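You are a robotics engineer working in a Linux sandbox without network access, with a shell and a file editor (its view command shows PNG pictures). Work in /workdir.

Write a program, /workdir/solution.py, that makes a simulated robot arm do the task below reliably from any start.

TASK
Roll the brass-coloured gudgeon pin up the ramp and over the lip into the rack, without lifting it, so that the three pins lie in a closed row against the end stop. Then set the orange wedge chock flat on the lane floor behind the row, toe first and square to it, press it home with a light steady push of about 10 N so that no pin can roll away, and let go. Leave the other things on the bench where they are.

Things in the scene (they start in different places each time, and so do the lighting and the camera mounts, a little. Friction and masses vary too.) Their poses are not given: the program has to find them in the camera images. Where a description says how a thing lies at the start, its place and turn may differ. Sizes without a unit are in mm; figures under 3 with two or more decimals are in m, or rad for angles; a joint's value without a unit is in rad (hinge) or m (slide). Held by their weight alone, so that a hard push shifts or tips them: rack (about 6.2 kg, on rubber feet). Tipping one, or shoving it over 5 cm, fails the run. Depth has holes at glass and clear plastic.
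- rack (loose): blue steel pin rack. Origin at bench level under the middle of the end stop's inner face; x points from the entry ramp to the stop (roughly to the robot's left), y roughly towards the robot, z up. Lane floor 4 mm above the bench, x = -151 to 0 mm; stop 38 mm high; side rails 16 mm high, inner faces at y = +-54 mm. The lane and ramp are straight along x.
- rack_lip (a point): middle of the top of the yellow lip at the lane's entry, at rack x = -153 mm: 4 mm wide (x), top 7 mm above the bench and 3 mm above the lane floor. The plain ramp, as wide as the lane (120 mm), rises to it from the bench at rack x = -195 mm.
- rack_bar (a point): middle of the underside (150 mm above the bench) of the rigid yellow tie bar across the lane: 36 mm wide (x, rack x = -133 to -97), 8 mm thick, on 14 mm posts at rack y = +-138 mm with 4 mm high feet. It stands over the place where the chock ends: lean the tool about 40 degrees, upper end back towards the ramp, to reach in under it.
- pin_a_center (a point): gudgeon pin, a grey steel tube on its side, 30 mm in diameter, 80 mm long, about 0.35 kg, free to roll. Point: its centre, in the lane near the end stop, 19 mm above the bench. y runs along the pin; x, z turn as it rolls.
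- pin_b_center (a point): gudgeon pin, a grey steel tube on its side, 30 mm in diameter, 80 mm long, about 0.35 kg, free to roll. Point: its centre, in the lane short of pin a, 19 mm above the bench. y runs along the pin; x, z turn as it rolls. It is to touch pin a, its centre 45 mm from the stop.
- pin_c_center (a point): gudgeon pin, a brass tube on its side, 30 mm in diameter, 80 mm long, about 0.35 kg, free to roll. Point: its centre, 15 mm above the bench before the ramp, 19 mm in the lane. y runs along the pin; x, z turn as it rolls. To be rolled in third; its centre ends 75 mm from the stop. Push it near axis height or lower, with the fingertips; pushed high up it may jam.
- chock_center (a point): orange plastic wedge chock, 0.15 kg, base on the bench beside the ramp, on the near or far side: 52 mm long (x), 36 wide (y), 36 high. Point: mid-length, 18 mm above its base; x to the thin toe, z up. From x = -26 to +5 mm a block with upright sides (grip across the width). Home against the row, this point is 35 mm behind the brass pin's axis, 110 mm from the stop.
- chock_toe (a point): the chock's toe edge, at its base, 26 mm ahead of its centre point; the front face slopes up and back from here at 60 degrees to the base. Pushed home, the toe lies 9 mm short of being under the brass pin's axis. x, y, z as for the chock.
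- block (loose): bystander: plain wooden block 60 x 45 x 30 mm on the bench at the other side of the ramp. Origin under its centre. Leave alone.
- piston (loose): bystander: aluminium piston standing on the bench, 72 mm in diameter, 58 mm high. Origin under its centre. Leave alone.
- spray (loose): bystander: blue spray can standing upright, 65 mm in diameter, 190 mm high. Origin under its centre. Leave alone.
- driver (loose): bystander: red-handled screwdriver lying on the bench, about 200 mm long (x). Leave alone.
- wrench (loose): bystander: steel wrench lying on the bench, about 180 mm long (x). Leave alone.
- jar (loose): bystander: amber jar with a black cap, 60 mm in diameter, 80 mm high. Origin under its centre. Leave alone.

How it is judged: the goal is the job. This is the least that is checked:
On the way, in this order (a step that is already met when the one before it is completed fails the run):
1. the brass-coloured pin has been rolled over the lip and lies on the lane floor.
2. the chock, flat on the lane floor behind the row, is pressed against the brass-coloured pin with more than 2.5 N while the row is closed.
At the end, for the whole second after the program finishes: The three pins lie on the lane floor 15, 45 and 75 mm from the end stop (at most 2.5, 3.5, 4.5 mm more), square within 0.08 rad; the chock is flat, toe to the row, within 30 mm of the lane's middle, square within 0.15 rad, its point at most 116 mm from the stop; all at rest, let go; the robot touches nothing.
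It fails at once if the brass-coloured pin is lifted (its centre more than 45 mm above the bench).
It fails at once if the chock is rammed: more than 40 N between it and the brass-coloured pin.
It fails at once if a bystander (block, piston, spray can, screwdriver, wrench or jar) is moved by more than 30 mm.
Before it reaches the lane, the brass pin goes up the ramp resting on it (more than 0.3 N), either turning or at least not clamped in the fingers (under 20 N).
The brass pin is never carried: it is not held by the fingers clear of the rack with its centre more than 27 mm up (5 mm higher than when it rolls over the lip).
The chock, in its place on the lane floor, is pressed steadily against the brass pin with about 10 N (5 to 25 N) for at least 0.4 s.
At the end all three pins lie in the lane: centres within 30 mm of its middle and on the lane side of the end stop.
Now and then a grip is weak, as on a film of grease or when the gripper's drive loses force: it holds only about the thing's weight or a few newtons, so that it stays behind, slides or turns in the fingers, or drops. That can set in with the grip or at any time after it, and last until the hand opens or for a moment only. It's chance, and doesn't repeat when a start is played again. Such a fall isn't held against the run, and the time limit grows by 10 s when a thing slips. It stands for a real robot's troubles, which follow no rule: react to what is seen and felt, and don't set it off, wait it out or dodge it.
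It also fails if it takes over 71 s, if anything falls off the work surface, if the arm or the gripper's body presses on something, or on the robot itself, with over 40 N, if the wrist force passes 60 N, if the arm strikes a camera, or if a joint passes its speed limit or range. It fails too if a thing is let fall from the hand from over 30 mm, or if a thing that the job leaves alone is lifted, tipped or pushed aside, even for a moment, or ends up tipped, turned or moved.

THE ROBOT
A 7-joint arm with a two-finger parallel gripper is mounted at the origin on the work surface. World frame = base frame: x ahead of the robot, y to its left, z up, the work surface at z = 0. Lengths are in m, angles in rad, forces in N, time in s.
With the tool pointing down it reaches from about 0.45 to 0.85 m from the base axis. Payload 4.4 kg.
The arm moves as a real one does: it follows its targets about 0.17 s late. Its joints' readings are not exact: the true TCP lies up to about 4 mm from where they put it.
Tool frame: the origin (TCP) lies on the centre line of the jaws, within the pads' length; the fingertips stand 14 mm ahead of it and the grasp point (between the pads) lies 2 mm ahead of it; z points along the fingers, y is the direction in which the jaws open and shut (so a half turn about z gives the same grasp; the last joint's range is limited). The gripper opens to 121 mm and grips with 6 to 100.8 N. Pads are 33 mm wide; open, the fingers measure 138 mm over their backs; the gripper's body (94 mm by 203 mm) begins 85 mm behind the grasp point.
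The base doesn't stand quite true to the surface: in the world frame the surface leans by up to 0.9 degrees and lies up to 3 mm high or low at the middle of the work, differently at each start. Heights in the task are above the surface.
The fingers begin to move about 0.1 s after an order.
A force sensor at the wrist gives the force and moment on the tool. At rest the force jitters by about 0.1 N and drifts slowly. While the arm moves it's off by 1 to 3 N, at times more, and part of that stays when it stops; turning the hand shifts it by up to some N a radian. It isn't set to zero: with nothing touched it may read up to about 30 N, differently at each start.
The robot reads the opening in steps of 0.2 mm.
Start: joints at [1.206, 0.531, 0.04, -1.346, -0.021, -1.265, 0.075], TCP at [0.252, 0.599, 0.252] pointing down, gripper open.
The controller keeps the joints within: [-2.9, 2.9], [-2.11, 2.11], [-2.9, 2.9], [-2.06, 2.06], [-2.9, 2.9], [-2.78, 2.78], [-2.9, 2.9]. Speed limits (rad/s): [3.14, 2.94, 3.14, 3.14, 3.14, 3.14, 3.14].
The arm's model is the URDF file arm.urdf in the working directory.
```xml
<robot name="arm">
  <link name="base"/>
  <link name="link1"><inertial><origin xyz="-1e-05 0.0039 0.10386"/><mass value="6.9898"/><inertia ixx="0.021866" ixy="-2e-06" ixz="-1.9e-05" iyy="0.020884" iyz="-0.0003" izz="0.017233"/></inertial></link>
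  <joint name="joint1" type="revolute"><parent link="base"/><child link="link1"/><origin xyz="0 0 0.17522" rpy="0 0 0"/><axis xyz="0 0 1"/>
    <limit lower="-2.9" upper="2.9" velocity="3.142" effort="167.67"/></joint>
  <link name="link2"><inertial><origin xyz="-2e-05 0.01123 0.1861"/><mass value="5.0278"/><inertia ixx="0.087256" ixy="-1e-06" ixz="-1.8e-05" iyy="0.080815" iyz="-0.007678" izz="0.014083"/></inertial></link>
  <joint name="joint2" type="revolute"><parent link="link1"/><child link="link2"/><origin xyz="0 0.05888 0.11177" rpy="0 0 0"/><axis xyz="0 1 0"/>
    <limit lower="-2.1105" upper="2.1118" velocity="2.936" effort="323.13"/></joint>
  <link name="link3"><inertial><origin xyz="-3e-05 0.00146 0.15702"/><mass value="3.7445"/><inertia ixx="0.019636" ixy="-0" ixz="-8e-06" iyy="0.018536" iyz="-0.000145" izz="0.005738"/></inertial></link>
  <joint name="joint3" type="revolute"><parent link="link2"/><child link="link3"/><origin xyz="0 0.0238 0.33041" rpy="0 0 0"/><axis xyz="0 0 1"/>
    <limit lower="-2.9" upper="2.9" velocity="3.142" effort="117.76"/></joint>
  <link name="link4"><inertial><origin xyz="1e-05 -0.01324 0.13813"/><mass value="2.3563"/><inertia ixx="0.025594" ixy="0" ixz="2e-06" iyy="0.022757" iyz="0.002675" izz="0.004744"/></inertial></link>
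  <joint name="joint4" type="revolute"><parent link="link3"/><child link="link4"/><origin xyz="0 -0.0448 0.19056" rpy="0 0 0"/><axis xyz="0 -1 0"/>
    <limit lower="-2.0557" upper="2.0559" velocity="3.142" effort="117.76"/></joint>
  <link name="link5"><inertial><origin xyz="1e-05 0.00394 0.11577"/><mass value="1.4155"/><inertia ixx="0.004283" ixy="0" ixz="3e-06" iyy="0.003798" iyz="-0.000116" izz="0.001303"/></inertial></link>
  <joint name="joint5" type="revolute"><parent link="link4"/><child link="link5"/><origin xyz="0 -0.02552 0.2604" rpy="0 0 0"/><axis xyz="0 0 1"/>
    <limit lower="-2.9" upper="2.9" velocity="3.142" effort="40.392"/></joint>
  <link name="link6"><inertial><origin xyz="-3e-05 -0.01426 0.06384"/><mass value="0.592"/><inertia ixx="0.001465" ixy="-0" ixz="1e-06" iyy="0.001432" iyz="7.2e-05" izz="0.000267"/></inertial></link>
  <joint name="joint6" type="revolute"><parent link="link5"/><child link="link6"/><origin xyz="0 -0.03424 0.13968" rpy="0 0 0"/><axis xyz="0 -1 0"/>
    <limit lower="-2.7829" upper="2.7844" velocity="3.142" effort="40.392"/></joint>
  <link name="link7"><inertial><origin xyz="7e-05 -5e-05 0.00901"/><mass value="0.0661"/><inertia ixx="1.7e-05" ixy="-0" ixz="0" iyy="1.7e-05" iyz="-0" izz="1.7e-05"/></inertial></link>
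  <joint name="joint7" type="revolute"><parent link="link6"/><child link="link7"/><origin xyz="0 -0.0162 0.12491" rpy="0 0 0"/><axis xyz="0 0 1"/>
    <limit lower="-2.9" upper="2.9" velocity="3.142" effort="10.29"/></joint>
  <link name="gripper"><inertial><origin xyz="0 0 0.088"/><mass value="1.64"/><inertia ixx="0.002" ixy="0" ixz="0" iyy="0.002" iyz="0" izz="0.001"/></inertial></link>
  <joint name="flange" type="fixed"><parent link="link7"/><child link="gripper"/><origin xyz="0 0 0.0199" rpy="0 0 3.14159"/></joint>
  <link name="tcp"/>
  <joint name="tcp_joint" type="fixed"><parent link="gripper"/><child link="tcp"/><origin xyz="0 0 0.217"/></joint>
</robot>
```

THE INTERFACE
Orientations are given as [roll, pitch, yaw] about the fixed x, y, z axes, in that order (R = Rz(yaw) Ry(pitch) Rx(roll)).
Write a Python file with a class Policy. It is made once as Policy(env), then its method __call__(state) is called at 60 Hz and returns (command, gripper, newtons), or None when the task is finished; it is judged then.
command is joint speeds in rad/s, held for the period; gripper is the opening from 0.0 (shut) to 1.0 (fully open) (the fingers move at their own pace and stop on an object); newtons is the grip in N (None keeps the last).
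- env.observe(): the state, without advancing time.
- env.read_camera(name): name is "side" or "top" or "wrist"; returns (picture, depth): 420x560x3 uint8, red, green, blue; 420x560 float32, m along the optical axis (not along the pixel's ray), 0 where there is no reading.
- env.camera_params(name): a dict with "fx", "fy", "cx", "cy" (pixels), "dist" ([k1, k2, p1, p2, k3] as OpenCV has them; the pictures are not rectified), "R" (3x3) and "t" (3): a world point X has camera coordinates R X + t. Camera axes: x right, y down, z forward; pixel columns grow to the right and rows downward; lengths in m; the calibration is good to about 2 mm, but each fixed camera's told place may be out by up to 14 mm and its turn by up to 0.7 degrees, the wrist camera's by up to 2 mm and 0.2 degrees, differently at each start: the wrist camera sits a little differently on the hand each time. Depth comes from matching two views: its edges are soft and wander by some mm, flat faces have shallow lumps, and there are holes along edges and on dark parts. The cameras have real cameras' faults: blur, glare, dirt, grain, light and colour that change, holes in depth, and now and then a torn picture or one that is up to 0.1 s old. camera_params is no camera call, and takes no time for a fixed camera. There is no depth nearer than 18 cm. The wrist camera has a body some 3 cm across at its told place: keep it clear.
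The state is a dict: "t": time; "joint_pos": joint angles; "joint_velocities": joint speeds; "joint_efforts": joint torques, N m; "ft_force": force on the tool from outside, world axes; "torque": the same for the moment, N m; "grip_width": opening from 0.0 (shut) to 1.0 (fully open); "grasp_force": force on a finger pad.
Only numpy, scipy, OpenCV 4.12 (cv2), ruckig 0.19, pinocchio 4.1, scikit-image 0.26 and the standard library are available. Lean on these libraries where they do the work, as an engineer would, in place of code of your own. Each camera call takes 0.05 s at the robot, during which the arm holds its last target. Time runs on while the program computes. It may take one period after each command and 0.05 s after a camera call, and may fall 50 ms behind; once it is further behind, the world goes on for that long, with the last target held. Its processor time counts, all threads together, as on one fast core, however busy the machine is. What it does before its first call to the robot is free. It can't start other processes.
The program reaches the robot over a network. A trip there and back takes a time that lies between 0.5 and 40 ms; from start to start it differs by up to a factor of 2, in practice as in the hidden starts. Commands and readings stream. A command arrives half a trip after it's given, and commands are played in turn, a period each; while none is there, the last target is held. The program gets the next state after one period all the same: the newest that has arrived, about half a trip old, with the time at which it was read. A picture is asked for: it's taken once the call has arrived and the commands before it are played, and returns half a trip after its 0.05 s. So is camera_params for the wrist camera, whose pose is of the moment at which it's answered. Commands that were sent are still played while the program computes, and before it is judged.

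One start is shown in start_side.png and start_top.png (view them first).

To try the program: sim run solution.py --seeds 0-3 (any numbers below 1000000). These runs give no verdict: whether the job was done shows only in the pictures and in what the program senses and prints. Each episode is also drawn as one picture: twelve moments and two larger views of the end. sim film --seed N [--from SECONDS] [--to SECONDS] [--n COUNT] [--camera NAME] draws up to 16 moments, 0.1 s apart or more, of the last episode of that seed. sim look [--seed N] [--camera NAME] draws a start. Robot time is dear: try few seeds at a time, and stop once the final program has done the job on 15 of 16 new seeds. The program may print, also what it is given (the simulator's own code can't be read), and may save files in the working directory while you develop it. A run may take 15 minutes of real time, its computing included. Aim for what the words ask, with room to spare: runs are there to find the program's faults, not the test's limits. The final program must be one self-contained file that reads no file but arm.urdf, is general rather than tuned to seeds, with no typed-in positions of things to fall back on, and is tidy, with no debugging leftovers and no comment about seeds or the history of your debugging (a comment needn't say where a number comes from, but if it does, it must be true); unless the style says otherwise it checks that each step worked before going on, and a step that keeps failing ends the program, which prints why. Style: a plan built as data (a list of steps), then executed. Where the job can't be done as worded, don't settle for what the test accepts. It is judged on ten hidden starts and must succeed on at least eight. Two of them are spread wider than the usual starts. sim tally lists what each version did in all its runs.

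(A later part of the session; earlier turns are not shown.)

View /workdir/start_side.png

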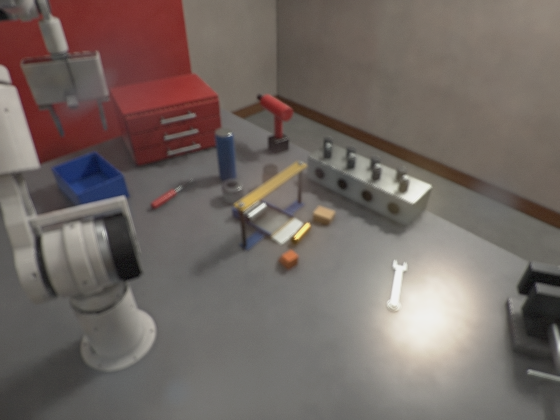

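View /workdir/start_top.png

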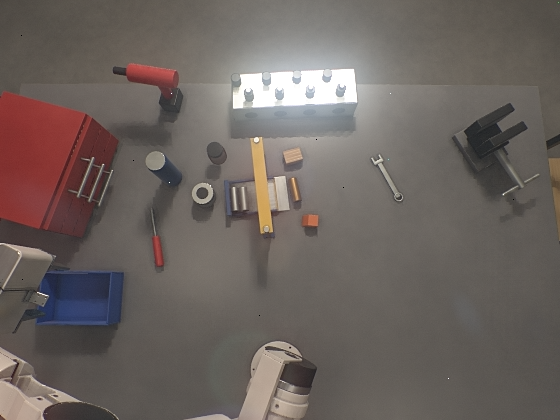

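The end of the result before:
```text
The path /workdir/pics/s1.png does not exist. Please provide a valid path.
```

```bash
cd /workdir; ls pics | tr '\n' ' '; sim look --seed 63 --camera top; sim tally; python - <<'E'
import cv2,numpy as np,os
L=[]
for s in range(38,68):
    im=cv2.imread(f'pics/look_{s}.png') if os.path.exists(f'pics/look_{s}.png') else np.zeros((420,560,3),np.uint8)
    c=cv2.resize(im[110:280,180:380],None,fx=1.6,fy=1.6,interpolation=cv2.INTER_CUBIC); cv2.putText(c,str(s),(5,20),0,.7,(0,255,0),2); L.append(c)
cv2.imwrite(f'pics/s1.png',np.vstack([np.hstack(L[i:i+6]) for i in range(0,30,6)]))
E
```

View /workdir/pics/s1.png

```text
a.png b.png look_1.png look_10.png look_11.png look_12.png look_13.png look_14.png look_15.png look_16.png look_17.png look_18.png look_19.png look_2.png look_20.png look_21.png look_22.png look_23.png look_24.png look_25.png look_26.png look_27.png look_28.png look_29.png look_3.png look_30.png look_31.png look_32.png look_33.png look_34.png look_35.png look_36.png look_37.png look_38.png look_39.png look_4.png look_40.png look_41.png look_42.png look_43.png look_44.png look_45.png look_46.png look_47.png look_48.png look_49.png look_5.png look_50.png look_51.png look_52.png look_53.png look_54.png look_55.png look_56.png look_57.png look_58.png look_59.png look_6.png look_60.png look_61.png look_62.png look_7.png look_8.png look_9.png s0.png picture: /workdir/pics/look_63.png
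version 1, dev/grab.py: 12 runs, on seeds 0-11; peak wrist force 0 N, highest fall 0 mm, largest shift of a thing to be left alone 0 mm
The program as it stands hasn't run.
```

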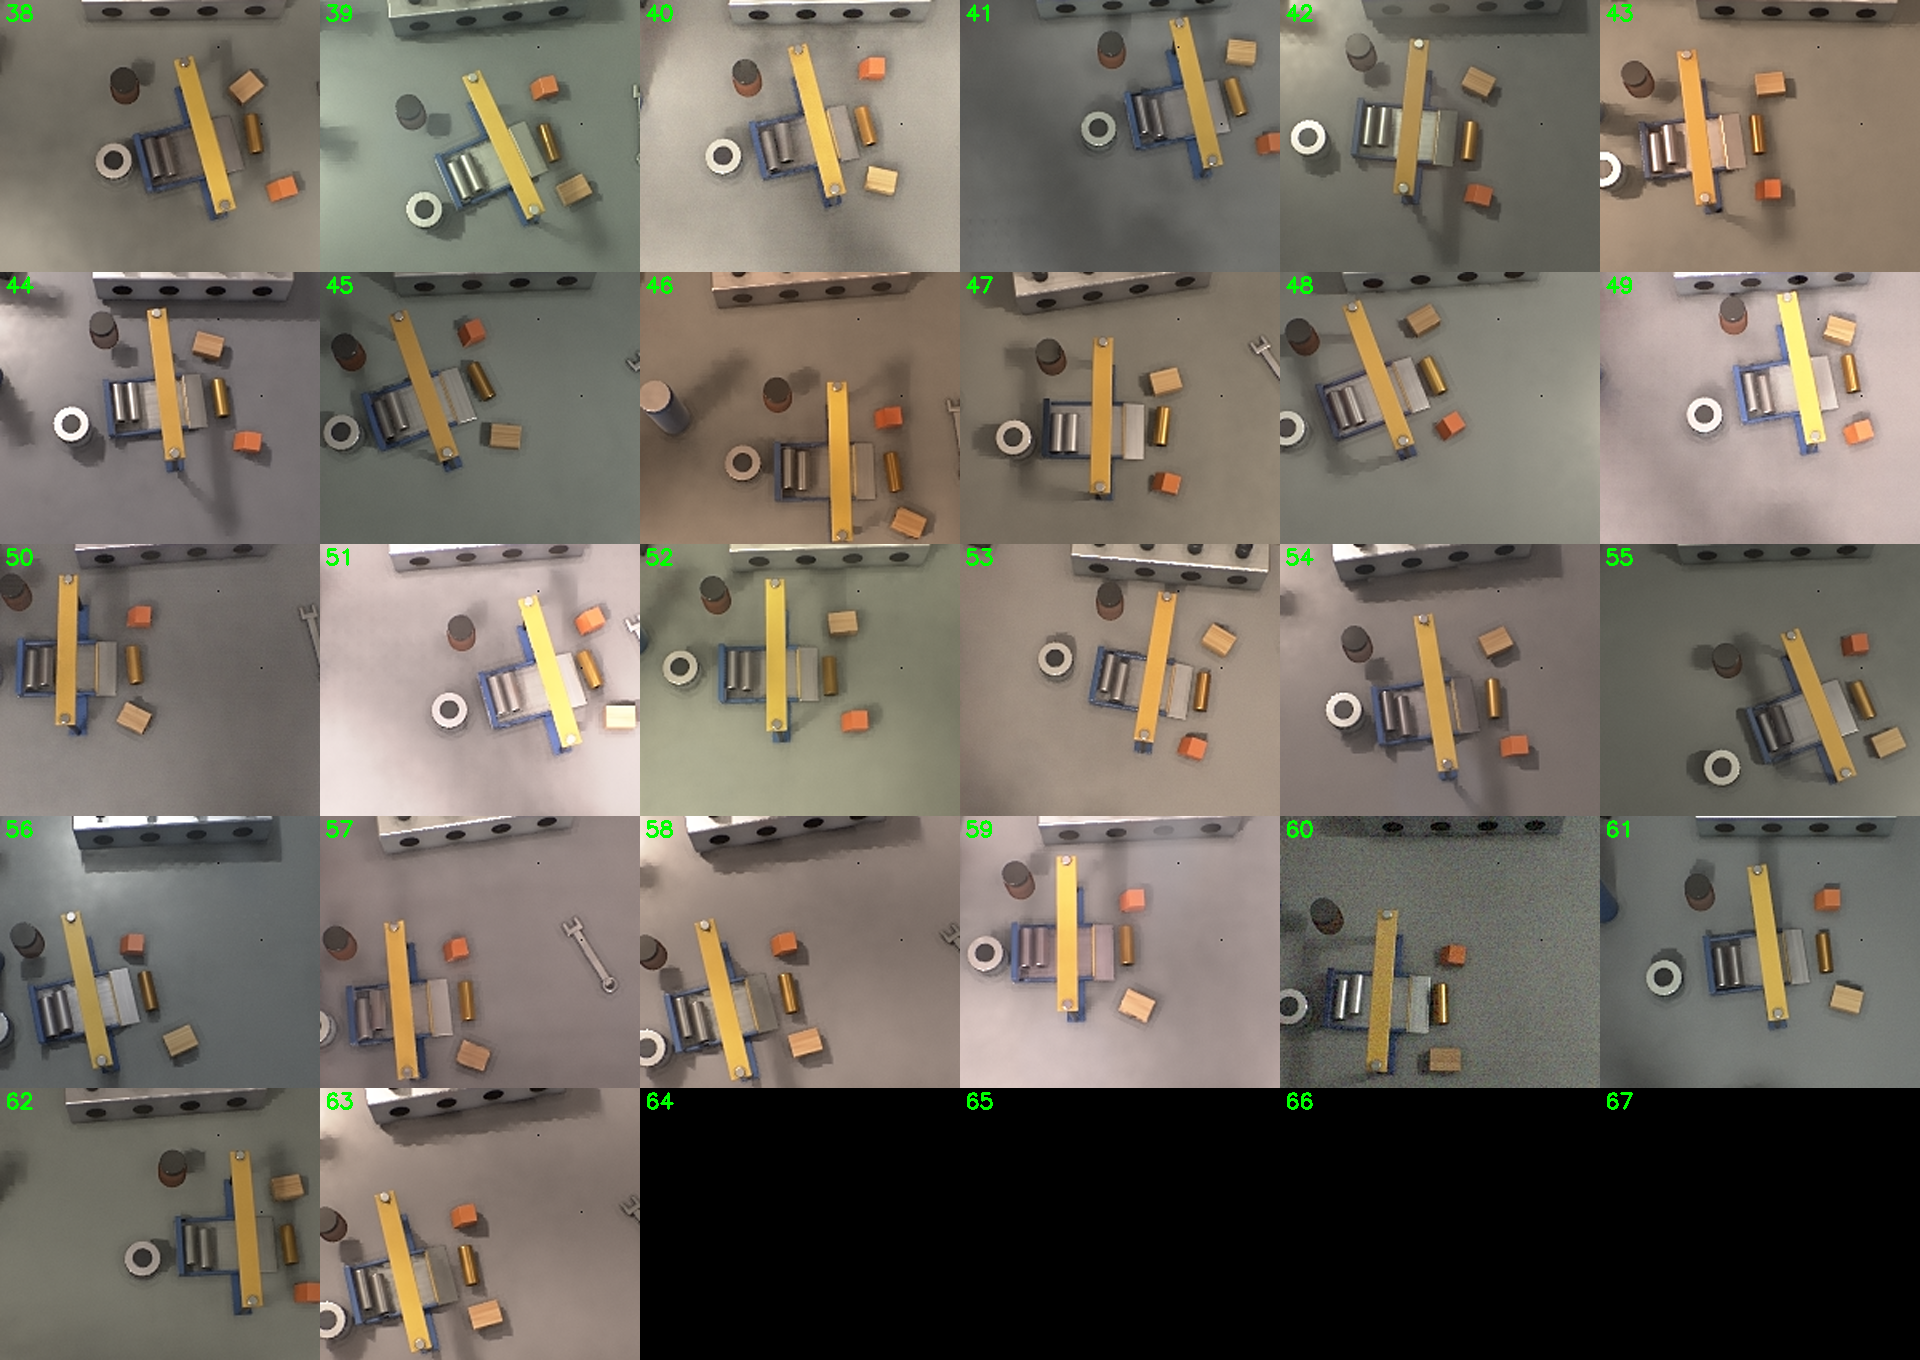

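```bash
cd /workdir; rm pics/look_*; cat > dev/ik.py <<'E'
import numpy as np, pinocchio as pin
from scipy.spatial.transform import Rotation as Ro, Slerp
np.set_printoptions(precision=2,suppress=True)
m=pin.buildModelFromUrdf('arm.urdf'); D=m.createData(); f=m.getFrameId('tcp')
q0=np.array([1.206, 0.531, 0.04, -1.346, -0.021, -1.265, 0.075])
def tool(yaw,lean): return Ro.from_euler('z',yaw).as_matrix()@Ro.from_euler('y',-lean).as_matrix()@np.diag([1,-1,-1.])
def go(q,p,R,k=0.02):
    pin.framesForwardKinematics(m,D,q); T=D.oMf[f].copy()
    for s in np.linspace(0,1,100):
        pp=T.translation*(1-s)+p*s; RR=pin.exp3(s*pin.log3(R@T.rotation.T))@T.rotation
        for _ in range(2):
            J=pin.computeFrameJacobian(m,D,q,f,pin.LOCAL_WORLD_ALIGNED); pin.framesForwardKinematics(m,D,q); C=D.oMf[f]
            e=np.r_[pp-C.translation,pin.log3(RR@C.rotation.T)]
            Ji=J.T@np.linalg.inv(J@J.T+1e-5*np.eye(6))
            g=-k*(q/m.upperPositionLimit)**5*5; g[2]-=k*q[2]
            q=q+Ji@e+(np.eye(7)-Ji@J)@g
    return q,np.linalg.svd(J)[1][-1]
for x,y in[(.42,-.15),(.6,-.1),(.8,-.15),(.6,-.3),(.85,0)]:
  for yaw in (20,55,90,125,160):
    q,_=go(q0,np.array([.6,-.1,.2]),tool(np.pi/2,.3))
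    q,s=go(q,np.array([x,y,.025]),tool(np.radians(yaw),np.radians(42)))
    pin.forwardKinematics(m,D,q)
    print(x,y,yaw,q,round(s,3),D.oMi[4].translation)
E
python dev/ik.py
```

```text
0.42 -0.15 20 [-0.54  0.81 -0.52 -2.33  1.75 -1.07 -2.93] 0.143 [ 0.33 -0.15  0.66]
0.42 -0.15 55 [-0.95  0.69  0.13 -2.08  0.93 -0.82 -2.61] 0.201 [ 0.23 -0.25  0.68]
0.42 -0.15 90 [-0.95  0.77  0.38 -1.84  0.37 -1.05 -2.45] 0.253 [ 0.25 -0.28  0.65]
0.42 -0.15 125 [-0.9   0.88  0.64 -1.68 -0.05 -1.32 -2.46] 0.238 [ 0.3 -0.3  0.6]
0.42 -0.15 160 [-0.82  0.96  0.88 -1.66 -0.41 -1.55 -2.56] 0.228 [ 0.34 -0.29  0.56]
0.6 -0.1 20 [-0.28  0.75 -0.32 -2.08  1.87 -0.76 -2.55] 0.139 [ 0.34 -0.06  0.68]
0.6 -0.1 55 [-0.66  0.77  0.16 -1.81  0.97 -0.78 -2.29] 0.202 [ 0.31 -0.19  0.66]
0.6 -0.1 90 [-0.69  0.9   0.37 -1.48  0.41 -1.15 -2.22] 0.222 [ 0.35 -0.24  0.6 ]
0.6 -0.1 125 [-0.63  1.06  0.61 -1.17 -0.02 -1.56 -2.32] 0.178 [ 0.4  -0.24  0.52]
0.6 -0.1 160 [-0.53  1.18  0.86 -1.02 -0.44 -1.88 -2.57] 0.145 [ 0.45 -0.2   0.45]
0.8 -0.15 20 [-0.45  0.84  0.11 -1.59  1.25 -0.41 -1.85] 0.115 [ 0.37 -0.14  0.63]
0.8 -0.15 55 [-0.56  0.99  0.2  -1.22  0.71 -0.94 -1.84] 0.189 [ 0.4  -0.2   0.56]
0.8 -0.15 90 [-0.52  1.27  0.39 -0.56  0.31 -1.61 -1.95] 0.094 [ 0.46 -0.22  0.42]
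0.8 -0.15 125 [-0.59  1.62  2.54 -0.22  0.97 -3.9   0.58] 0.093 [ 0.5  -0.19  0.23]
/workdir/dev/ik.py:15: RuntimeWarning: overflow encountered in power
  g=-k*(q/m.upperPositionLimit)**5*5; g[2]-=k*q[2]
/workdir/dev/ik.py:16: RuntimeWarning: invalid value encountered in matmul
  q=q+Ji@e+(np.eye(7)-Ji@J)@g
Traceback (most recent call last):
  File "/workdir/dev/ik.py", line 21, in <module>
    q,s=go(q,np.array([x,y,.025]),tool(np.radians(yaw),np.radians(42)))
        ~~^^^^^^^^^^^^^^^^^^^^^^^^^^^^^^^^^^^^^^^^^^^^^^^^^^^^^^^^^^^^^
  File "/workdir/dev/ik.py", line 17, in go
    return q,np.linalg.svd(J)[1][-1]
             ~~~~~~~~~~~~~^^^
numpy.linalg.LinAlgError: SVD did not converge
```

```bash
cd /workdir; cat > dev/core.py <<'E'
import numpy as np
import cv2
import pinocchio as pin
from ruckig import InputParameter, Ruckig, Trajectory
from scipy import ndimage, optimize

DT = 1 / 60
def rot_z(a):
    return pin.exp3(np.array([0.0, 0.0, a]))
def tool_turn(yaw, lean):
    return rot_z(yaw) @ pin.exp3(np.array([0.0, -lean, 0.0])) @ np.diag([1.0, -1.0, -1.0])

def cloud(depth, c):
    v, u = np.mgrid[:420, :560]
    K = np.array([[c['fx'], 0, c['cx']], [0, c['fy'], c['cy']], [0, 0, 1]])
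    n = cv2.undistortPoints(np.stack([u, v], -1).reshape(-1, 1, 2).astype(np.float32), K, c['dist']).reshape(420, 560, 2)
    return (np.dstack([n * depth[..., None], depth]) - c['t']) @ c['R']
def fit_plane(P, tols):
    k = np.array([0, 0, np.median(P[:, 2])]); A = np.c_[P[:, :2], np.ones(len(P))]
    for tol in tols:
        m = np.abs(A @ k - P[:, 2]) < tol
        k = np.linalg.lstsq(A[m], P[m, 2], rcond=None)[0]
    return k
def coarse(im, dp, c):
    P = cloud(dp, c)
    area = (dp > 0) & (P[..., 0] > .3) & (P[..., 0] < .95) & (np.abs(P[..., 1]) < .45)
    k = fit_plane(P[area][::7], (.03, .015, .008))
    h = P[..., 2] - P[..., :2] @ k[:2] - k[2]
    lab, n = ndimage.label(area & (np.abs(h - .158) < .015))
    for i in range(1, n + 1):
        Q = P[lab == i][:, :2]
        if len(Q) < 200: continue
        (cx, cy), (a, b), ang = cv2.minAreaRect(Q.astype(np.float32))
        if .26 < max(a, b) < .34 and min(a, b) < .06:
            d = np.linalg.svd(Q - Q.mean(0), full_matrices=False)[2][1]; d = d * np.sign(d[1])
            return pin.SE3(rot_z(np.arctan2(d[1], d[0])), np.r_[np.array([cx, cy]) + .115 * d, 0])
E
cat dev/core.py > dev/grab2.py; cat >> dev/grab2.py <<'E'
import pickle,time
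class Policy:
    def __init__(s, env):
        s.env=env; s.m=pin.buildModelFromUrdf('arm.urdf'); s.D=s.m.createData(); s.f=s.m.getFrameId('tcp'); s.g=s.run(); s.grip=1.; s.log=[]
    def fk(s,q):
        pin.framesForwardKinematics(s.m,s.D,q); return s.D.oMf[s.f].copy()
    def __call__(s, st):
        s.st=st
        r=next(s.g,None)
        if r is None: return None
        s.log.append((st,s.q.copy()))
        return r,s.grip,20
    def move(s,G,T):
        A=s.fk(s.q); w=pin.log3(G.rotation@A.rotation.T); n=int(T*60)
        for i in range(1,n+1):
            u=i/n; u=u**3*(10-15*u+6*u*u)
            p=A.translation*(1-u)+u*G.translation; R=pin.exp3(u*w)@A.rotation
            J=pin.computeFrameJacobian(s.m,s.D,s.q,s.f,pin.LOCAL_WORLD_ALIGNED); C=s.fk(s.q)
            e=np.r_[p-C.translation,pin.log3(R@C.rotation.T)]
            dq=J.T@np.linalg.solve(J@J.T+1e-5*np.eye(6),e); s.q=s.q+dq
            yield dq*60
    def wait(s,T):
        for i in range(int(T*60)): yield np.zeros(7)
    def run(s):
        s.q=s.st['joint_pos'].copy(); d={}
        d['top']=(*s.env.read_camera('top'),s.env.camera_params('top'))
        K=coarse(*d['top']); d['K']=K.homogeneous; print(K.translation)
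        P=lambda x,y,z,l:K*pin.SE3(tool_turn(0,np.radians(l)),np.array([x,y,z]))
        for i,(G,T) in enumerate([(P(-.29,0,.25,10),2.6),(P(-.28,0,.12,20),1.0),(P(-.23,0,.09,40),1.0)]):
            yield from s.move(G,T)
            yield from s.wait(.45)
            d['w%d'%i]=(*s.env.read_camera('wrist'),s.env.camera_params('wrist'))
            d['w%db'%i]=(*s.env.read_camera('wrist'),s.env.camera_params('wrist'))
        d['log']=s.log
        pickle.dump(d, open('data/h_%d.pkl'%(time.time_ns()),'wb'))
E
python - <<'E'
import sys,glob,pickle; sys.path.insert(0,'dev')
from core import *
for p in sorted(glob.glob('data/g_*')):
    d=pickle.load(open(p,'rb')); K=coarse(*d['top'][0],d['top'][1]); print(K.translation.round(3),np.degrees(pin.log3(K.rotation)[2]).round(1))
E
sim run dev/grab2.py --seeds 11-14
```

```text
[ 0.614 -0.011  0.   ] 82.9
[0.541 0.137 0.   ] 110.9
[0.548 0.164 0.   ] 85.8
[ 0.535 -0.035  0.   ] 99.8
[0.58  0.183 0.   ] 85.0
[0.549 0.254 0.   ] 90.6
[0.602 0.147 0.   ] 94.0
[0.578 0.187 0.   ] 89.6
[0.54  0.175 0.   ] 105.5
[ 0.532 -0.006  0.   ] 104.6
[0.518 0.013 0.   ] 84.0
[0.567 0.111 0.   ] 86.9
seed 11: ran (7.73 s, 0.05 s of it while the program computed)
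  peaks (forces smoothed over 0.04 s; joint_speed as a share of its limit): {'wrist_N': 1.36, 'joint_speed': 0.7}
  printed:
    [0.51809426 0.01274147 0.        ]
seed 12: ran (7.65 s)
  peaks (forces smoothed over 0.04 s; joint_speed as a share of its limit): {'wrist_N': 1.36, 'joint_speed': 0.45}
  printed:
    [0.65800651 0.28888827 0.        ]
seed 13: ran (7.63 s)
  peaks (forces smoothed over 0.04 s; joint_speed as a share of its limit): {'wrist_N': 1.36, 'joint_speed': 0.57}
  printed:
    [0.52723357 0.17367551 0.        ]
seed 14: ran (7.74 s, 0.06 s of it while the program computed)
  peaks (forces smoothed over 0.04 s; joint_speed as a share of its limit): {'wrist_N': 1.41, 'joint_speed': 0.73}
  printed:
    [ 0.50285396 -0.00962284  0.        ]
seed 11 drawn, picture: /workdir/pics/film_16_11.png
seed 12 drawn, picture: /workdir/pics/film_16_12.png
seed 13 drawn, picture: /workdir/pics/film_16_13.png
seed 14 drawn, picture: /workdir/pics/film_16_14.png
4 run
```

```bash
cd /workdir; cat > dev/v.py <<'E'
import sys,glob,pickle; sys.path.insert(0,'dev')
from core import *
A=[];B=[]
for p in sorted(glob.glob('data/h_*'))[:4]:
    d=pickle.load(open(p,'rb')); a=[];b=[]
    for w in ('w0','w1','w2'):
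        im,dp,c=d[w]; P=cloud(dp,c); m=(dp>.25)&(np.abs(P[...,2])<.02); k=fit_plane(P[m],(.01,.005,.003))
        h=P[...,2]-P[...,:2]@k[:2]-k[2]; print(k.round(4),k[2]+k[:2]@[.55,0],h[m&(abs(h)<.004)].std())
        z=cv2.applyColorMap(np.clip((h+.005)/.05*255,0,255).astype(np.uint8),cv2.COLORMAP_TURBO); z[dp==0]=0
        a.append(im[:290,:,::-1]); b.append(z[:290])
    A.append(np.hstack(a));B.append(np.hstack(b))
cv2.imwrite('pics/a.png',np.vstack(A));cv2.imwrite('pics/b.png',np.vstack(B))
L=d['log']
np.set_printoptions(precision=4,suppress=True,linewidth=200)
for st,q in L[::12]: print(round(st['t'],2),(st['joint_pos']-q),st['ft_force'].round(1))
E
python dev/v.py
```

View /workdir/pics/a.png

View /workdir/pics/b.png

View /workdir/pics/film_16_11.png

```text
[-0.0068  0.0027  0.0024] -0.001335030094002597 0.0009427528534210744
[-0.0054  0.0024  0.0017] -0.001273125241036929 0.000864964626339995
[-0.0029  0.0018 -0.    ] -0.0016295728188293003 0.000833766210687549
[ 0.0093 -0.0112 -0.0025] 0.002589951774679634 0.0009530947368488095
[ 0.0111 -0.0115 -0.004 ] 0.002052493827096367 0.0009037233200668875
[ 0.0142 -0.013  -0.0062] 0.0016288253924390253 0.000958816308181789
[ 0.008  -0.0091 -0.0073] -0.0028975125562131056 0.000949253899110848
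[ 0.0093 -0.0095 -0.0091] -0.003963132348991249 0.0008761062657817278
[ 0.0117 -0.0102 -0.0112] -0.004757390660567585 0.0008367199817555792
[ 0.0045 -0.0089 -0.0047] -0.0021780831427850944 0.0009428318022442218
[ 0.0062 -0.0085 -0.0057] -0.0022915690311521553 0.0008783144883784003
[ 0.0095 -0.0078 -0.0078] -0.002570023879768949 0.0008418004389092398
0.0 [ 0.  0.  0.  0. -0. -0.  0.] [10.2  7.9 -4.5]
0.32 [ 0.0041  0.0067  0.0018  0.0115 -0.0014 -0.0057  0.0092] [10.4  7.9 -4.5]
0.52 [ 0.0213  0.0318  0.0096  0.0529 -0.0068 -0.0254  0.0449] [ 9.3  9.6 -4.9]
0.72 [ 0.0497  0.0626  0.0185  0.1021 -0.0141 -0.0475  0.1048] [ 9.2  9.5 -4.7]
0.92 [ 0.0922  0.0843  0.031   0.13   -0.023  -0.0559  0.1856] [ 9.6 10.1 -5.3]
1.12 [ 0.1478  0.079   0.0496  0.1146 -0.0344 -0.041   0.2851] [ 9.7  9.  -3.8]
1.32 [ 0.2082  0.0331  0.069   0.0507 -0.0464 -0.0057  0.3824] [10.4  8.1 -5.9]
1.52 [ 0.2541 -0.0407  0.059  -0.0403 -0.0511  0.0385  0.4209] [12.5  8.2 -4.2]
1.72 [ 0.2547 -0.0969  0.0142 -0.1206 -0.037   0.0722  0.36  ] [10.1  7.2 -5.2]
1.92 [ 0.2052 -0.111  -0.0245 -0.1613 -0.012   0.0886  0.2468] [11.   6.7 -4.9]
2.12 [ 0.1378 -0.0973 -0.0378 -0.1592  0.0052  0.0858  0.1453] [10.5  6.4 -4.7]
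2.32 [ 0.0769 -0.0677 -0.0312 -0.1191  0.0113  0.0648  0.0745] [10.2  7.1 -4.2]
2.52 [ 0.0305 -0.0324 -0.0168 -0.0592  0.0072  0.0333  0.0295] [11.4  7.6 -4.7]
2.72 [ 0.0045 -0.0077 -0.0049 -0.0132  0.0019  0.008   0.0058] [10.4  7.1 -4.9]
2.92 [ 0.0012 -0.0028 -0.0009 -0.0016  0.0005  0.0011  0.0005] [10.4  8.5 -4.7]
3.12 [ 0.0012 -0.0019 -0.0003 -0.      0.0001  0.0002  0.    ] [10.4  8.2 -4.7]
3.44 [ 0.0031 -0.0057 -0.0019  0.0037 -0.0035 -0.0032  0.0028] [10.4  8.4 -4.4]
3.64 [ 0.0168 -0.0313 -0.0113  0.0176 -0.0195 -0.0184  0.0159] [10.   8.7 -4. ]
3.84 [ 0.027  -0.0537 -0.0198  0.0169 -0.0271 -0.0236  0.0257] [10.7  8.7 -4.4]
4.04 [ 0.0214 -0.0463 -0.0175  0.0055 -0.0194 -0.0152  0.0208] [12.   7.7 -4.8]
4.24 [ 0.0063 -0.0145 -0.0059  0.0006 -0.0062 -0.0044  0.007 ] [ 9.7  8.1 -5.4]
4.44 [ 0.0004 -0.0019 -0.0007  0.0005 -0.0008 -0.0005  0.0007] [10.3  8.2 -5. ]
4.64 [ 0.0004 -0.0019 -0.0003  0.0005 -0.0002 -0.0001  0.    ] [10.4  8.3 -4.5]
4.97 [ 0.0021 -0.003  -0.0018 -0.0012 -0.0016  0.0035  0.0004] [10.1  8.2 -4.7]
5.17 [ 0.0204 -0.023  -0.0202 -0.019  -0.0169  0.0409  0.0044] [11.   8.1 -4.3]
5.37 [ 0.0366 -0.0473 -0.0385 -0.0354 -0.032   0.0755  0.0052] [11.   7.7 -4.1]
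5.57 [ 0.0307 -0.0478 -0.0358 -0.032  -0.0298  0.0694  0.0013] [11.4  7.9 -4.6]
5.77 [ 0.0115 -0.0205 -0.0153 -0.0135 -0.0134  0.0307 -0.0004] [10.5  8.7 -4.5]
5.97 [ 0.0008 -0.0021 -0.0019 -0.0013 -0.0019  0.0043 -0.0005] [10.2  8.5 -4.7]
6.17 [ 0.0004 -0.0017 -0.0005  0.0006 -0.0003  0.0004 -0.0003] [10.6  8.4 -4.8]
```

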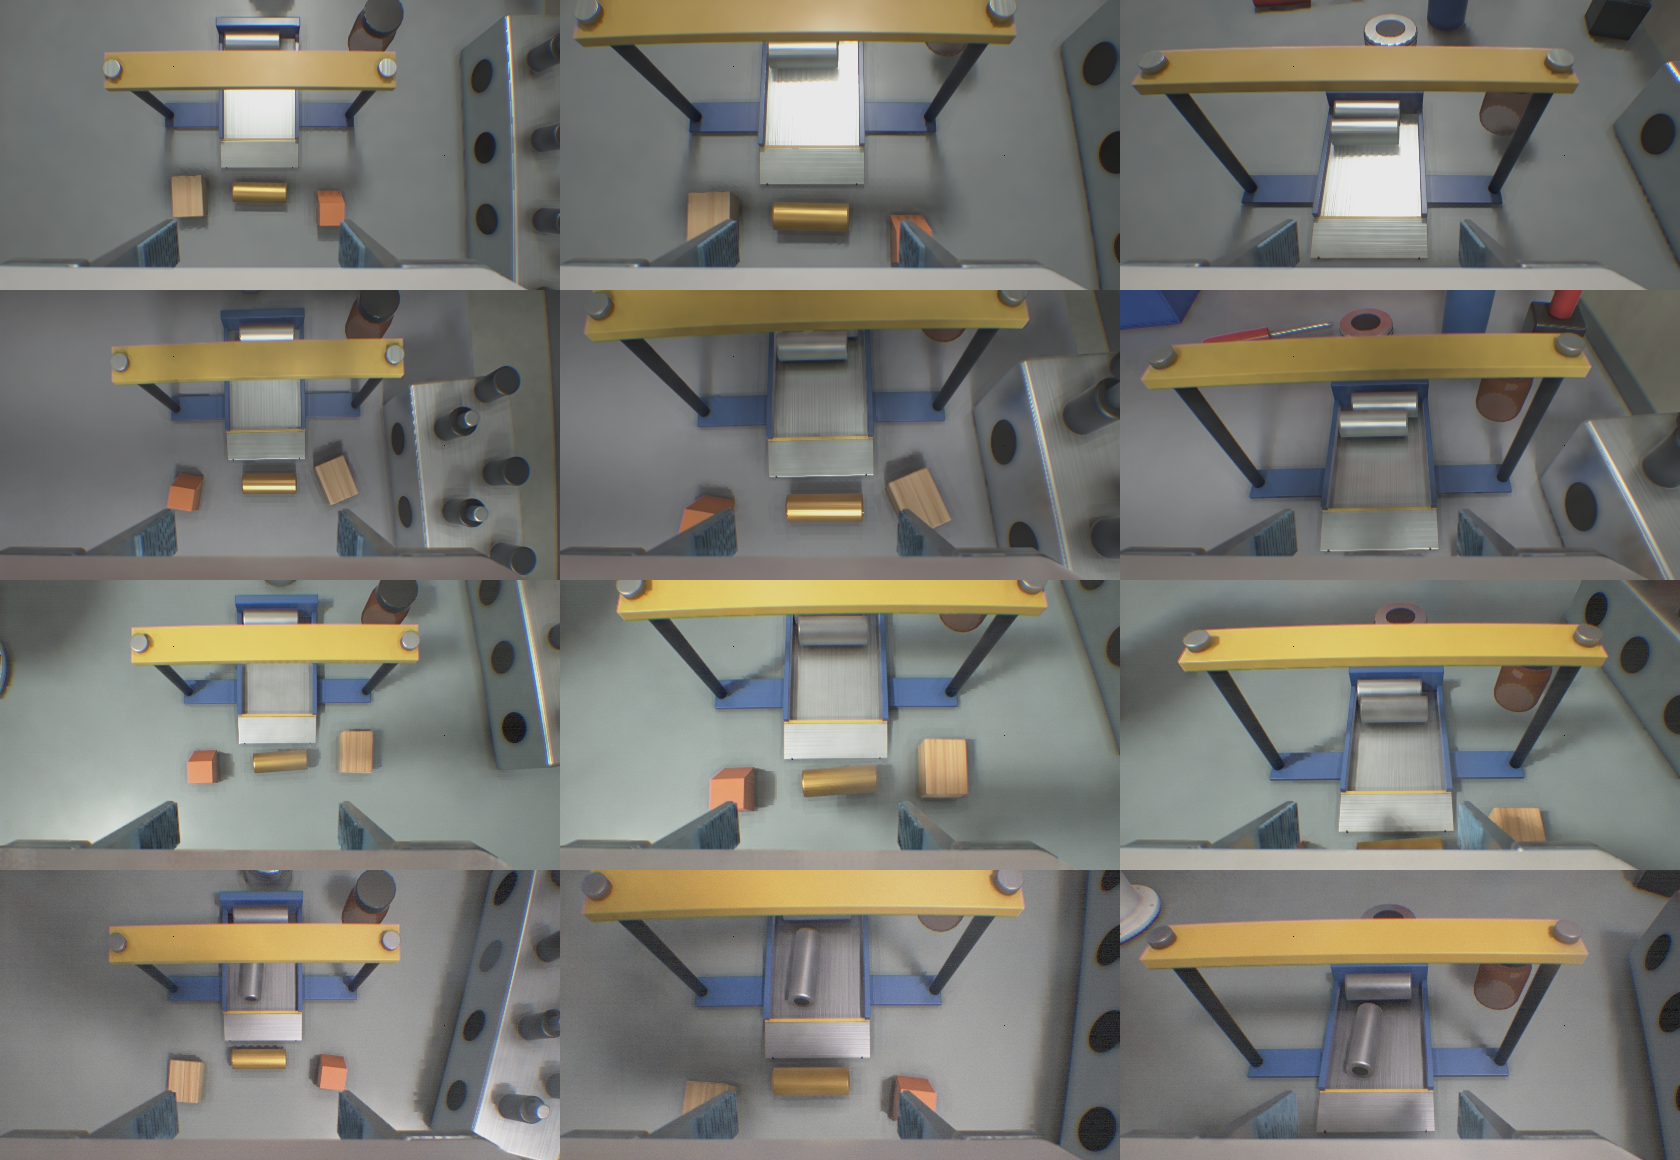

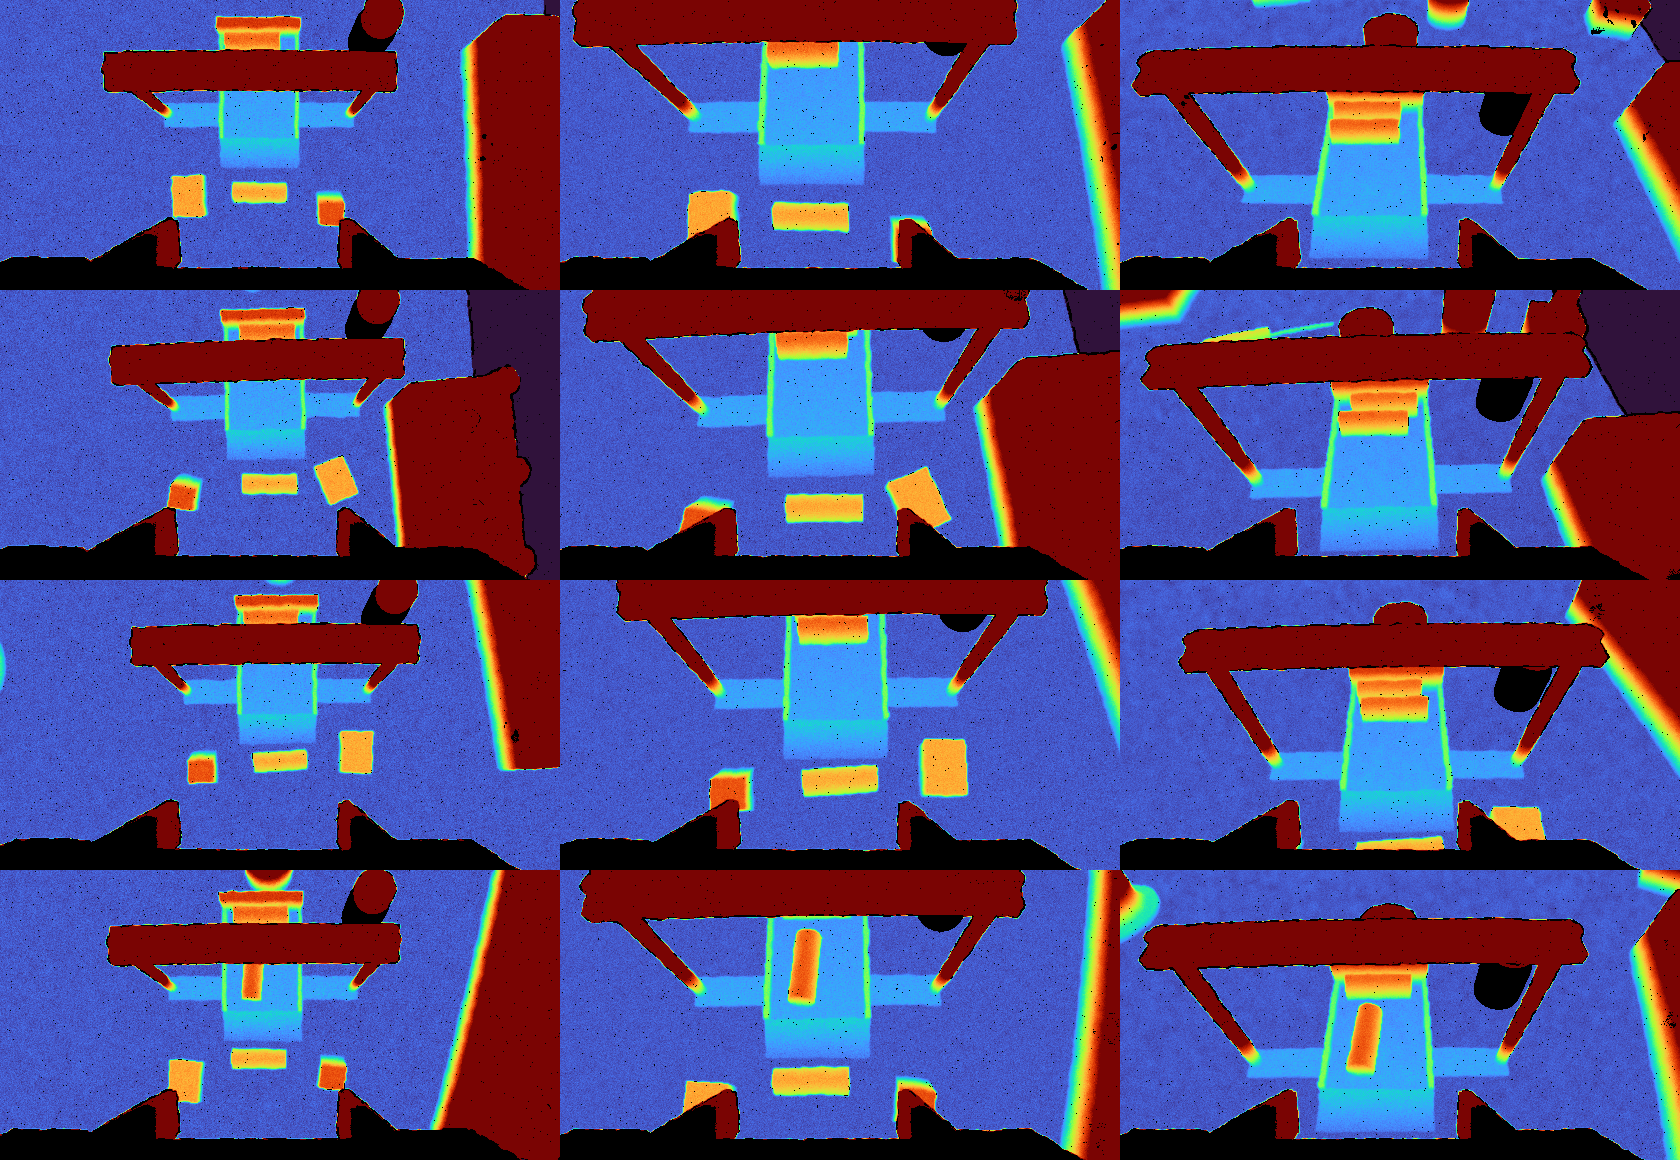

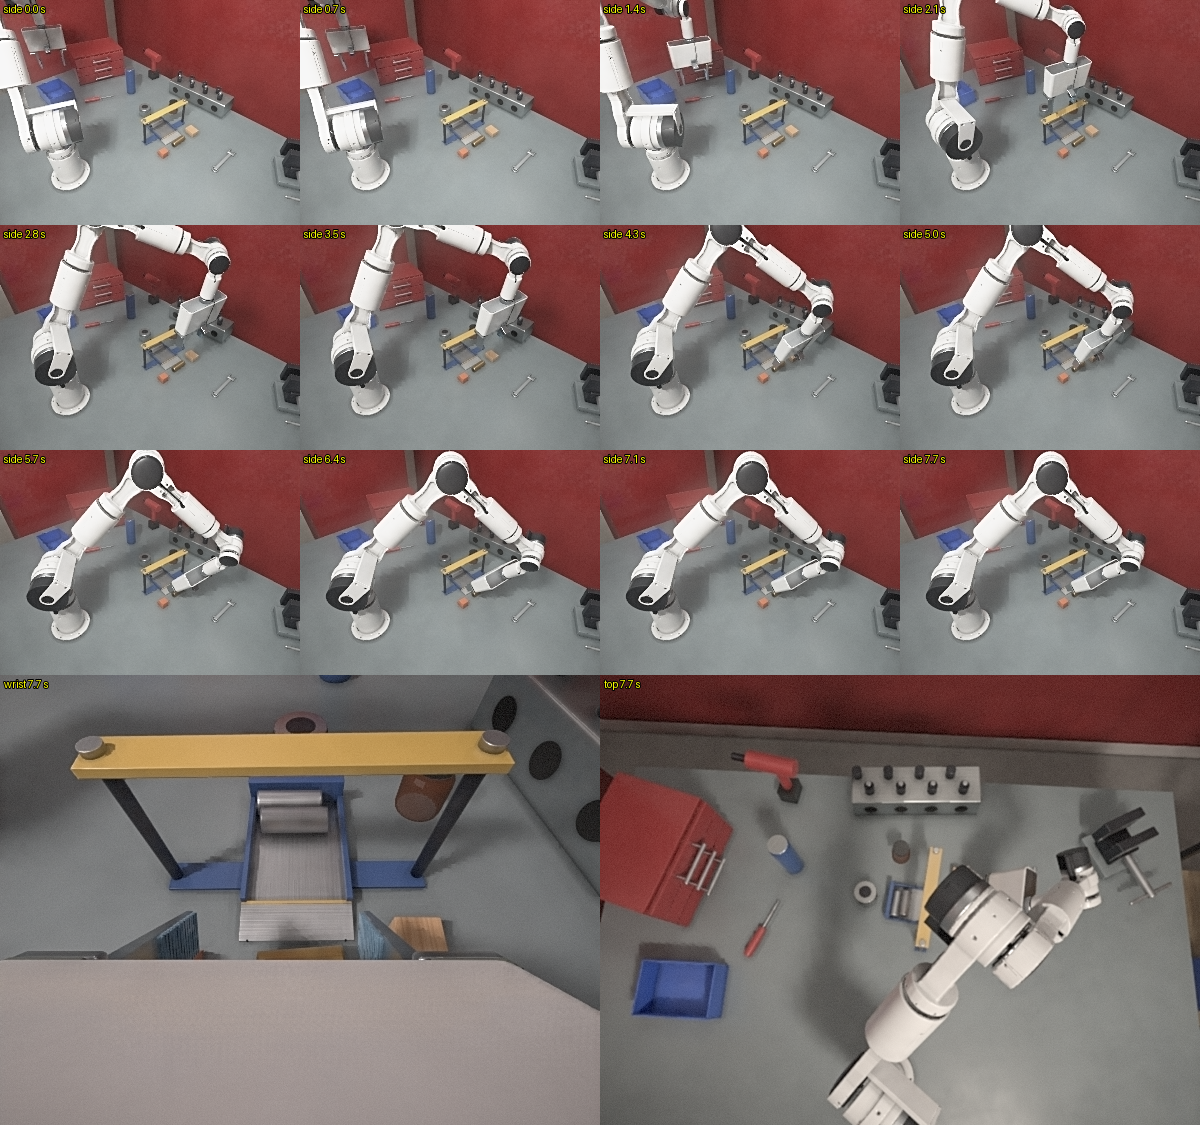

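```bash
cd /workdir; cat > dev/grab3.py <<'E'
import pickle, time
class Policy:
    def __init__(s, env): s.env=env
    def __call__(s, st):
        pickle.dump({'top':(s.env.read_camera('top'), s.env.camera_params('top'))}, open('data/g_%d.pkl'%(time.time_ns()),'wb'))
E
sim run dev/grab3.py --seeds 15-50 | tail -1
cat > dev/dist.py <<'E'
import sys,glob,pickle; sys.path.insert(0,'dev')
from core import *
np.set_printoptions(precision=3,suppress=True,linewidth=200)
def sd(Q):
    x,y,z=Q.T
    return np.max([-.026-x,abs(y)-.018,z-.036,(x-.026)*.866+z*.5],0)
out=[]
for p in sorted(glob.glob('data/g_*')):
    d=pickle.load(open(p,'rb')); (im,dp),c=d['top']; K=coarse(im,dp,c)
    P=cloud(dp,c); area=(dp>0)&(P[...,0]>.3)&(P[...,0]<.95)&(abs(P[...,1])<.45); k=fit_plane(P[area][::7],(.03,.015,.008))
    P[...,2]-=P[...,:2]@k[:2]+k[2]; Q=(P-K.translation)@K.rotation
    lab,n=ndimage.label((dp>0)&(Q[...,2]>.012)&(Q[...,2]<.05)&(Q[...,0]<-.16)&(Q[...,0]>-.35)&(abs(Q[...,1])<.2))
    f=cv2.blur(im,(3,3)).astype(float); red=(f[...,0]-f[...,1])/(f[...,0]+f[...,1]+1)
    ids=[i for i in range(1,n+1) if (lab==i).sum()>60]
    i=max(ids,key=lambda i:np.median(red[lab==i])); C=Q[lab==i]
    rs=[optimize.least_squares(lambda v:sd((C-[v[0],v[1],0])@rot_z(v[2]))*1e3,[*C[:,:2].mean(0),a],loss='soft_l1',x_scale=[.01,.01,.3]) for a in np.arange(-1,3)*np.pi/2]
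    r=min(rs,key=lambda r:r.cost).x; yaw=pin.log3(K.rotation)[2]
    B=Q[lab==min(ids,key=lambda i:abs(Q[lab==i][:,1].mean()))]; ax=np.linalg.svd(B[:,:2]-B[:,:2].mean(0))[2][0]
    head=Q[(dp>0)&(Q[...,2]>.05)&(Q[...,1]<-.16)&(Q[...,0]<-.15)&(Q[...,0]>-.42)&(Q[...,1]>-.5)]
    L=Q[(dp>0)&(Q[...,2]>.024)&(Q[...,2]<.04)&(Q[...,0]<-.085)&(Q[...,0]>-.15)&(abs(Q[...,1])<.05)]
    w=K.act(np.r_[r[:2],0])
    print(K.translation[:2],'%4.0f'%np.degrees(yaw),'chock',r[:2],'%4.0f'%np.degrees(r[2]),w[:2],'brass',B.mean(0)[:2],'%3.0f'%np.degrees(np.arctan(ax[0]/ax[1])),'head %.3f %.3f'%((head[:,1].max(),head[:,2].max()) if len(head) else (0,0)), np.sort([np.median(red[lab==i]) for i in ids])[::-1][:2], L.mean(0)[1].round(3) if len(L)>12 else '')
    out.append([*K.translation[:2],yaw,*r])
np.save('data/dist.npy',out)
E
python dev/dist.py
```

```text
36 run
[ 0.614 -0.011]   83 chock [-0.22   0.113]    0 [ 0.475 -0.216] brass [-0.217 -0.004]   5 head -0.259 0.150 [0.24  0.117] 0.003
[0.541 0.137]  111 chock [-0.226 -0.114]  -15 [ 0.728 -0.034] brass [-0.228  0.01 ]   1 head -0.160 0.152 [0.242 0.135] -0.001
[0.548 0.164]   86 chock [-0.251 -0.111]  -14 [ 0.64  -0.094] brass [-0.224  0.006]  -3 head -0.309 0.152 [0.263 0.143] 
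[ 0.535 -0.035]  100 chock [-0.255  0.115]   -4 [ 0.465 -0.305] brass [-0.228  0.002]  -3 head -0.273 0.151 [0.257 0.138] 
[0.58  0.183]   85 chock [-0.232 -0.101]    7 [ 0.66  -0.057] brass [-0.233  0.011]   3 head -0.264 0.153 [0.286 0.139] 
[0.549 0.254]   91 chock [-0.248  0.114]  -15 [0.438 0.005] brass [-0.228  0.015]  -5 head -0.277 0.152 [0.214 0.098] 
[0.602 0.147]   94 chock [-0.271  0.105]    2 [ 0.516 -0.131] brass [-0.239  0.013]  -4 head -0.216 0.152 [0.268 0.172] -0.013
[0.578 0.187]   90 chock [-0.211  0.114]   17 [ 0.463 -0.023] brass [-0.23   0.001]  -0 head -0.252 0.152 [0.264 0.133] 
[0.54  0.175]  105 chock [-0.218 -0.118]    9 [ 0.712 -0.004] brass [-0.232 -0.003]   3 head -0.203 0.152 [0.261 0.151] 0.017
[ 0.532 -0.006]  105 chock [-0.266 -0.11 ]  186 [ 0.705 -0.236] brass [-0.234  0.01 ]  -3 head -0.258 0.151 [0.188 0.112] 
[0.518 0.013]   84 chock [-0.229 -0.001]  132 [ 0.495 -0.215] brass [-0.225 -0.004]  -3 head -0.332 0.152 [0.081 0.077] -0.0
[0.567 0.111]   87 chock [-0.261  0.12 ]   11 [ 0.433 -0.143] brass [-0.225  0.009]  -8 head -0.280 0.155 [0.299 0.167] 
[0.52  0.067]   94 chock [-0.235  0.117]  -15 [ 0.419 -0.175] brass [-0.231  0.015]   8 head -0.294 0.152 [0.283 0.138] -0.003
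[0.63  0.246]   85 chock [-0.25   0.108]   12 [0.499 0.007] brass [-0.227  0.012]  -1 head -0.214 0.154 [0.265 0.11 ] 0.008
[0.664 0.249]   85 chock [-0.227  0.117]    5 [0.529 0.032] brass [-0.222  0.01 ]   7 head -0.181 0.153 [0.144 0.105] 
[0.509 0.123]   93 chock [-0.218 -0.114]   -8 [ 0.634 -0.088] brass [-0.235  0.007]  -6 head -0.307 0.151 [0.308 0.153] -0.002
[0.533 0.041]   98 chock [-0.248 -0.107]   -7 [ 0.674 -0.189] brass [-0.232 -0.002]  -5 head -0.265 0.150 [0.241 0.138] -0.002
[0.604 0.086]   85 chock [-0.247 -0.105]   -6 [ 0.689 -0.169] brass [-0.22 -0.  ]  -0 head -0.260 0.153 [0.286 0.166] 0.009
[0.617 0.17 ]   85 chock [-0.25  0.11]   12 [ 0.486 -0.069] brass [-0.23   0.004]  -3 head -0.246 0.152 [0.287 0.146] 0.023
[0.545 0.132]  101 chock [-0.248 -0.117]   15 [ 0.708 -0.088] brass [-0.226 -0.001]  -4 head -0.218 0.151 [0.274 0.146] 0.005
[0.444 0.003]   98 chock [-0.231 -0.11 ]  -10 [ 0.585 -0.21 ] brass [-0.214 -0.005]  -1 head -0.360 0.152 [0.277 0.147] 
[0.59  0.078]   86 chock [-0.243  0.116]    9 [ 0.456 -0.155] brass [-0.239  0.002]   4 head -0.264 0.151 [0.287 0.154] -0.009
[ 0.515 -0.02 ]   94 chock [-0.248 -0.116]   -4 [ 0.648 -0.259] brass [-0.231  0.013]  -3 head -0.312 0.150 [0.237 0.144] 
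[0.584 0.058]  103 chock [-0.239  0.119]   15 [ 0.52  -0.201] brass [-0.217  0.001]   2 head -0.173 0.151 [0.238 0.116] 
[0.532 0.033]   91 chock [-0.215 -0.111]   14 [ 0.647 -0.18 ] brass [-0.221  0.014]   8 head -0.307 0.154 [0.296 0.165] -0.008
[0.607 0.167]   93 chock [-0.23  0.1 ]  -96 [ 0.518 -0.067] brass [-0.223  0.011]   3 head -0.225 0.153 [0.297 0.162] 0.019
[0.442 0.12 ]  100 chock [-0.262 -0.11 ]   12 [ 0.597 -0.119] brass [-0.221 -0.   ]  -2 head -0.330 0.152 [0.251 0.095] -0.004
[0.585 0.187]   85 chock [-0.264 -0.115]  -17 [ 0.677 -0.086] brass [-0.223 -0.01 ]  -0 head -0.258 0.153 [0.259 0.138] 
[0.508 0.026]   90 chock [-0.252 -0.116]   -5 [ 0.625 -0.225] brass [-0.236  0.003]  -4 head -0.333 0.153 [0.301 0.163] 
[ 0.615 -0.08 ]   96 chock [-0.25   0.103]    3 [ 0.539 -0.34 ] brass [-0.22  -0.005]   6 head -0.225 0.150 [0.307 0.165] 
[0.487 0.102]   93 chock [-0.246  0.106]  -13 [ 0.393 -0.149] brass [-0.222  0.009]   4 head -0.339 0.151 [0.243 0.117] -0.004
[0.492 0.187]  101 chock [-0.22   0.103]    8 [ 0.435 -0.049] brass [-0.223 -0.007]  -5 head -0.269 0.151 [0.29  0.132] 0.008
[0.518 0.079]   94 chock [-0.212 -0.107]   10 [ 0.641 -0.125] brass [-0.224  0.013]   2 head -0.300 0.152 [0.204 0.139] -0.014
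[0.467 0.1  ]  110 chock [-0.269  0.111]  -13 [ 0.454 -0.191] brass [-0.216 -0.   ]   6 head -0.258 0.149 [0.304 0.153] -0.007
[ 0.5   -0.004]  101 chock [-0.249  0.109]    8 [ 0.441 -0.269] brass [-0.222  0.006]  -1 head -0.301 0.149 [0.231 0.095] 
[0.482 0.181]  103 chock [-0.243 -0.109]   -5 [ 0.644 -0.03 ] brass [-0.233 -0.004]   2 head -0.283 0.154 [0.245 0.184] -0.008
[0.508 0.155]   92 chock [-0.221 -0.115]  -13 [ 0.632 -0.062] brass [-0.234 -0.001]   3 head -0.317 0.151 [0.196 0.064] 
[0.6   0.098]   85 chock [-0.263  0.122]  -13 [ 0.454 -0.153] brass [-0.228 -0.002]   4 head -0.240 0.152 [0.258 0.141] 
[0.504 0.257]  107 chock [-0.255 -0.11 ]  -13 [0.682 0.044] brass [-0.232  0.001]  -3 head -0.211 0.152 [0.165 0.128] 0.007
[ 0.499 -0.035]  103 chock [-0.223 -0.115]    8 [ 0.66  -0.228] brass [-0.221  0.008]   5 head -0.293 0.150 [0.231 0.143] 
[0.515 0.015]  107 chock [-0.252  0.121]    2 [ 0.474 -0.262] brass [-0.229 -0.005]   9 head -0.241 0.150 [0.262 0.16 ] 
[0.506 0.046]  111 chock [-0.262 -0.106]  -15 [ 0.699 -0.16 ] brass [-0.218  0.01 ]   6 head -0.225 0.152 [0.21  0.081] 
[0.556 0.066]  106 chock [-0.267 -0.118]  -13 [ 0.744 -0.158] brass [-0.223  0.004]   0 head -0.203 0.154 [0.233 0.158] 
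[ 0.592 -0.053]  101 chock [-0.266  0.104]   -5 [ 0.542 -0.335] brass [-0.22  -0.004]  -2 head -0.181 0.150 [0.248 0.123] 
[0.537 0.221]  102 chock [-0.234  0.117]   -6 [ 0.473 -0.033] brass [-0.231  0.005]   6 head -0.234 0.153 [0.311 0.184] 0.001
[0.594 0.167]   86 chock [-0.254  0.117]   -8 [ 0.459 -0.078] brass [-0.228  0.01 ]   1 head -0.268 0.154 [0.255 0.12 ] 
[0.577 0.095]  100 chock [-0.269  0.103]  -16 [ 0.524 -0.188] brass [-0.228  0.003]  -1 head -0.207 0.151 [0.278 0.138] 
[0.539 0.176]  111 chock [-0.247 -0.112]    0 [ 0.731 -0.015] brass [-0.228  0.   ]  -7 head -0.160 0.151 [0.281 0.137] 0.007
```

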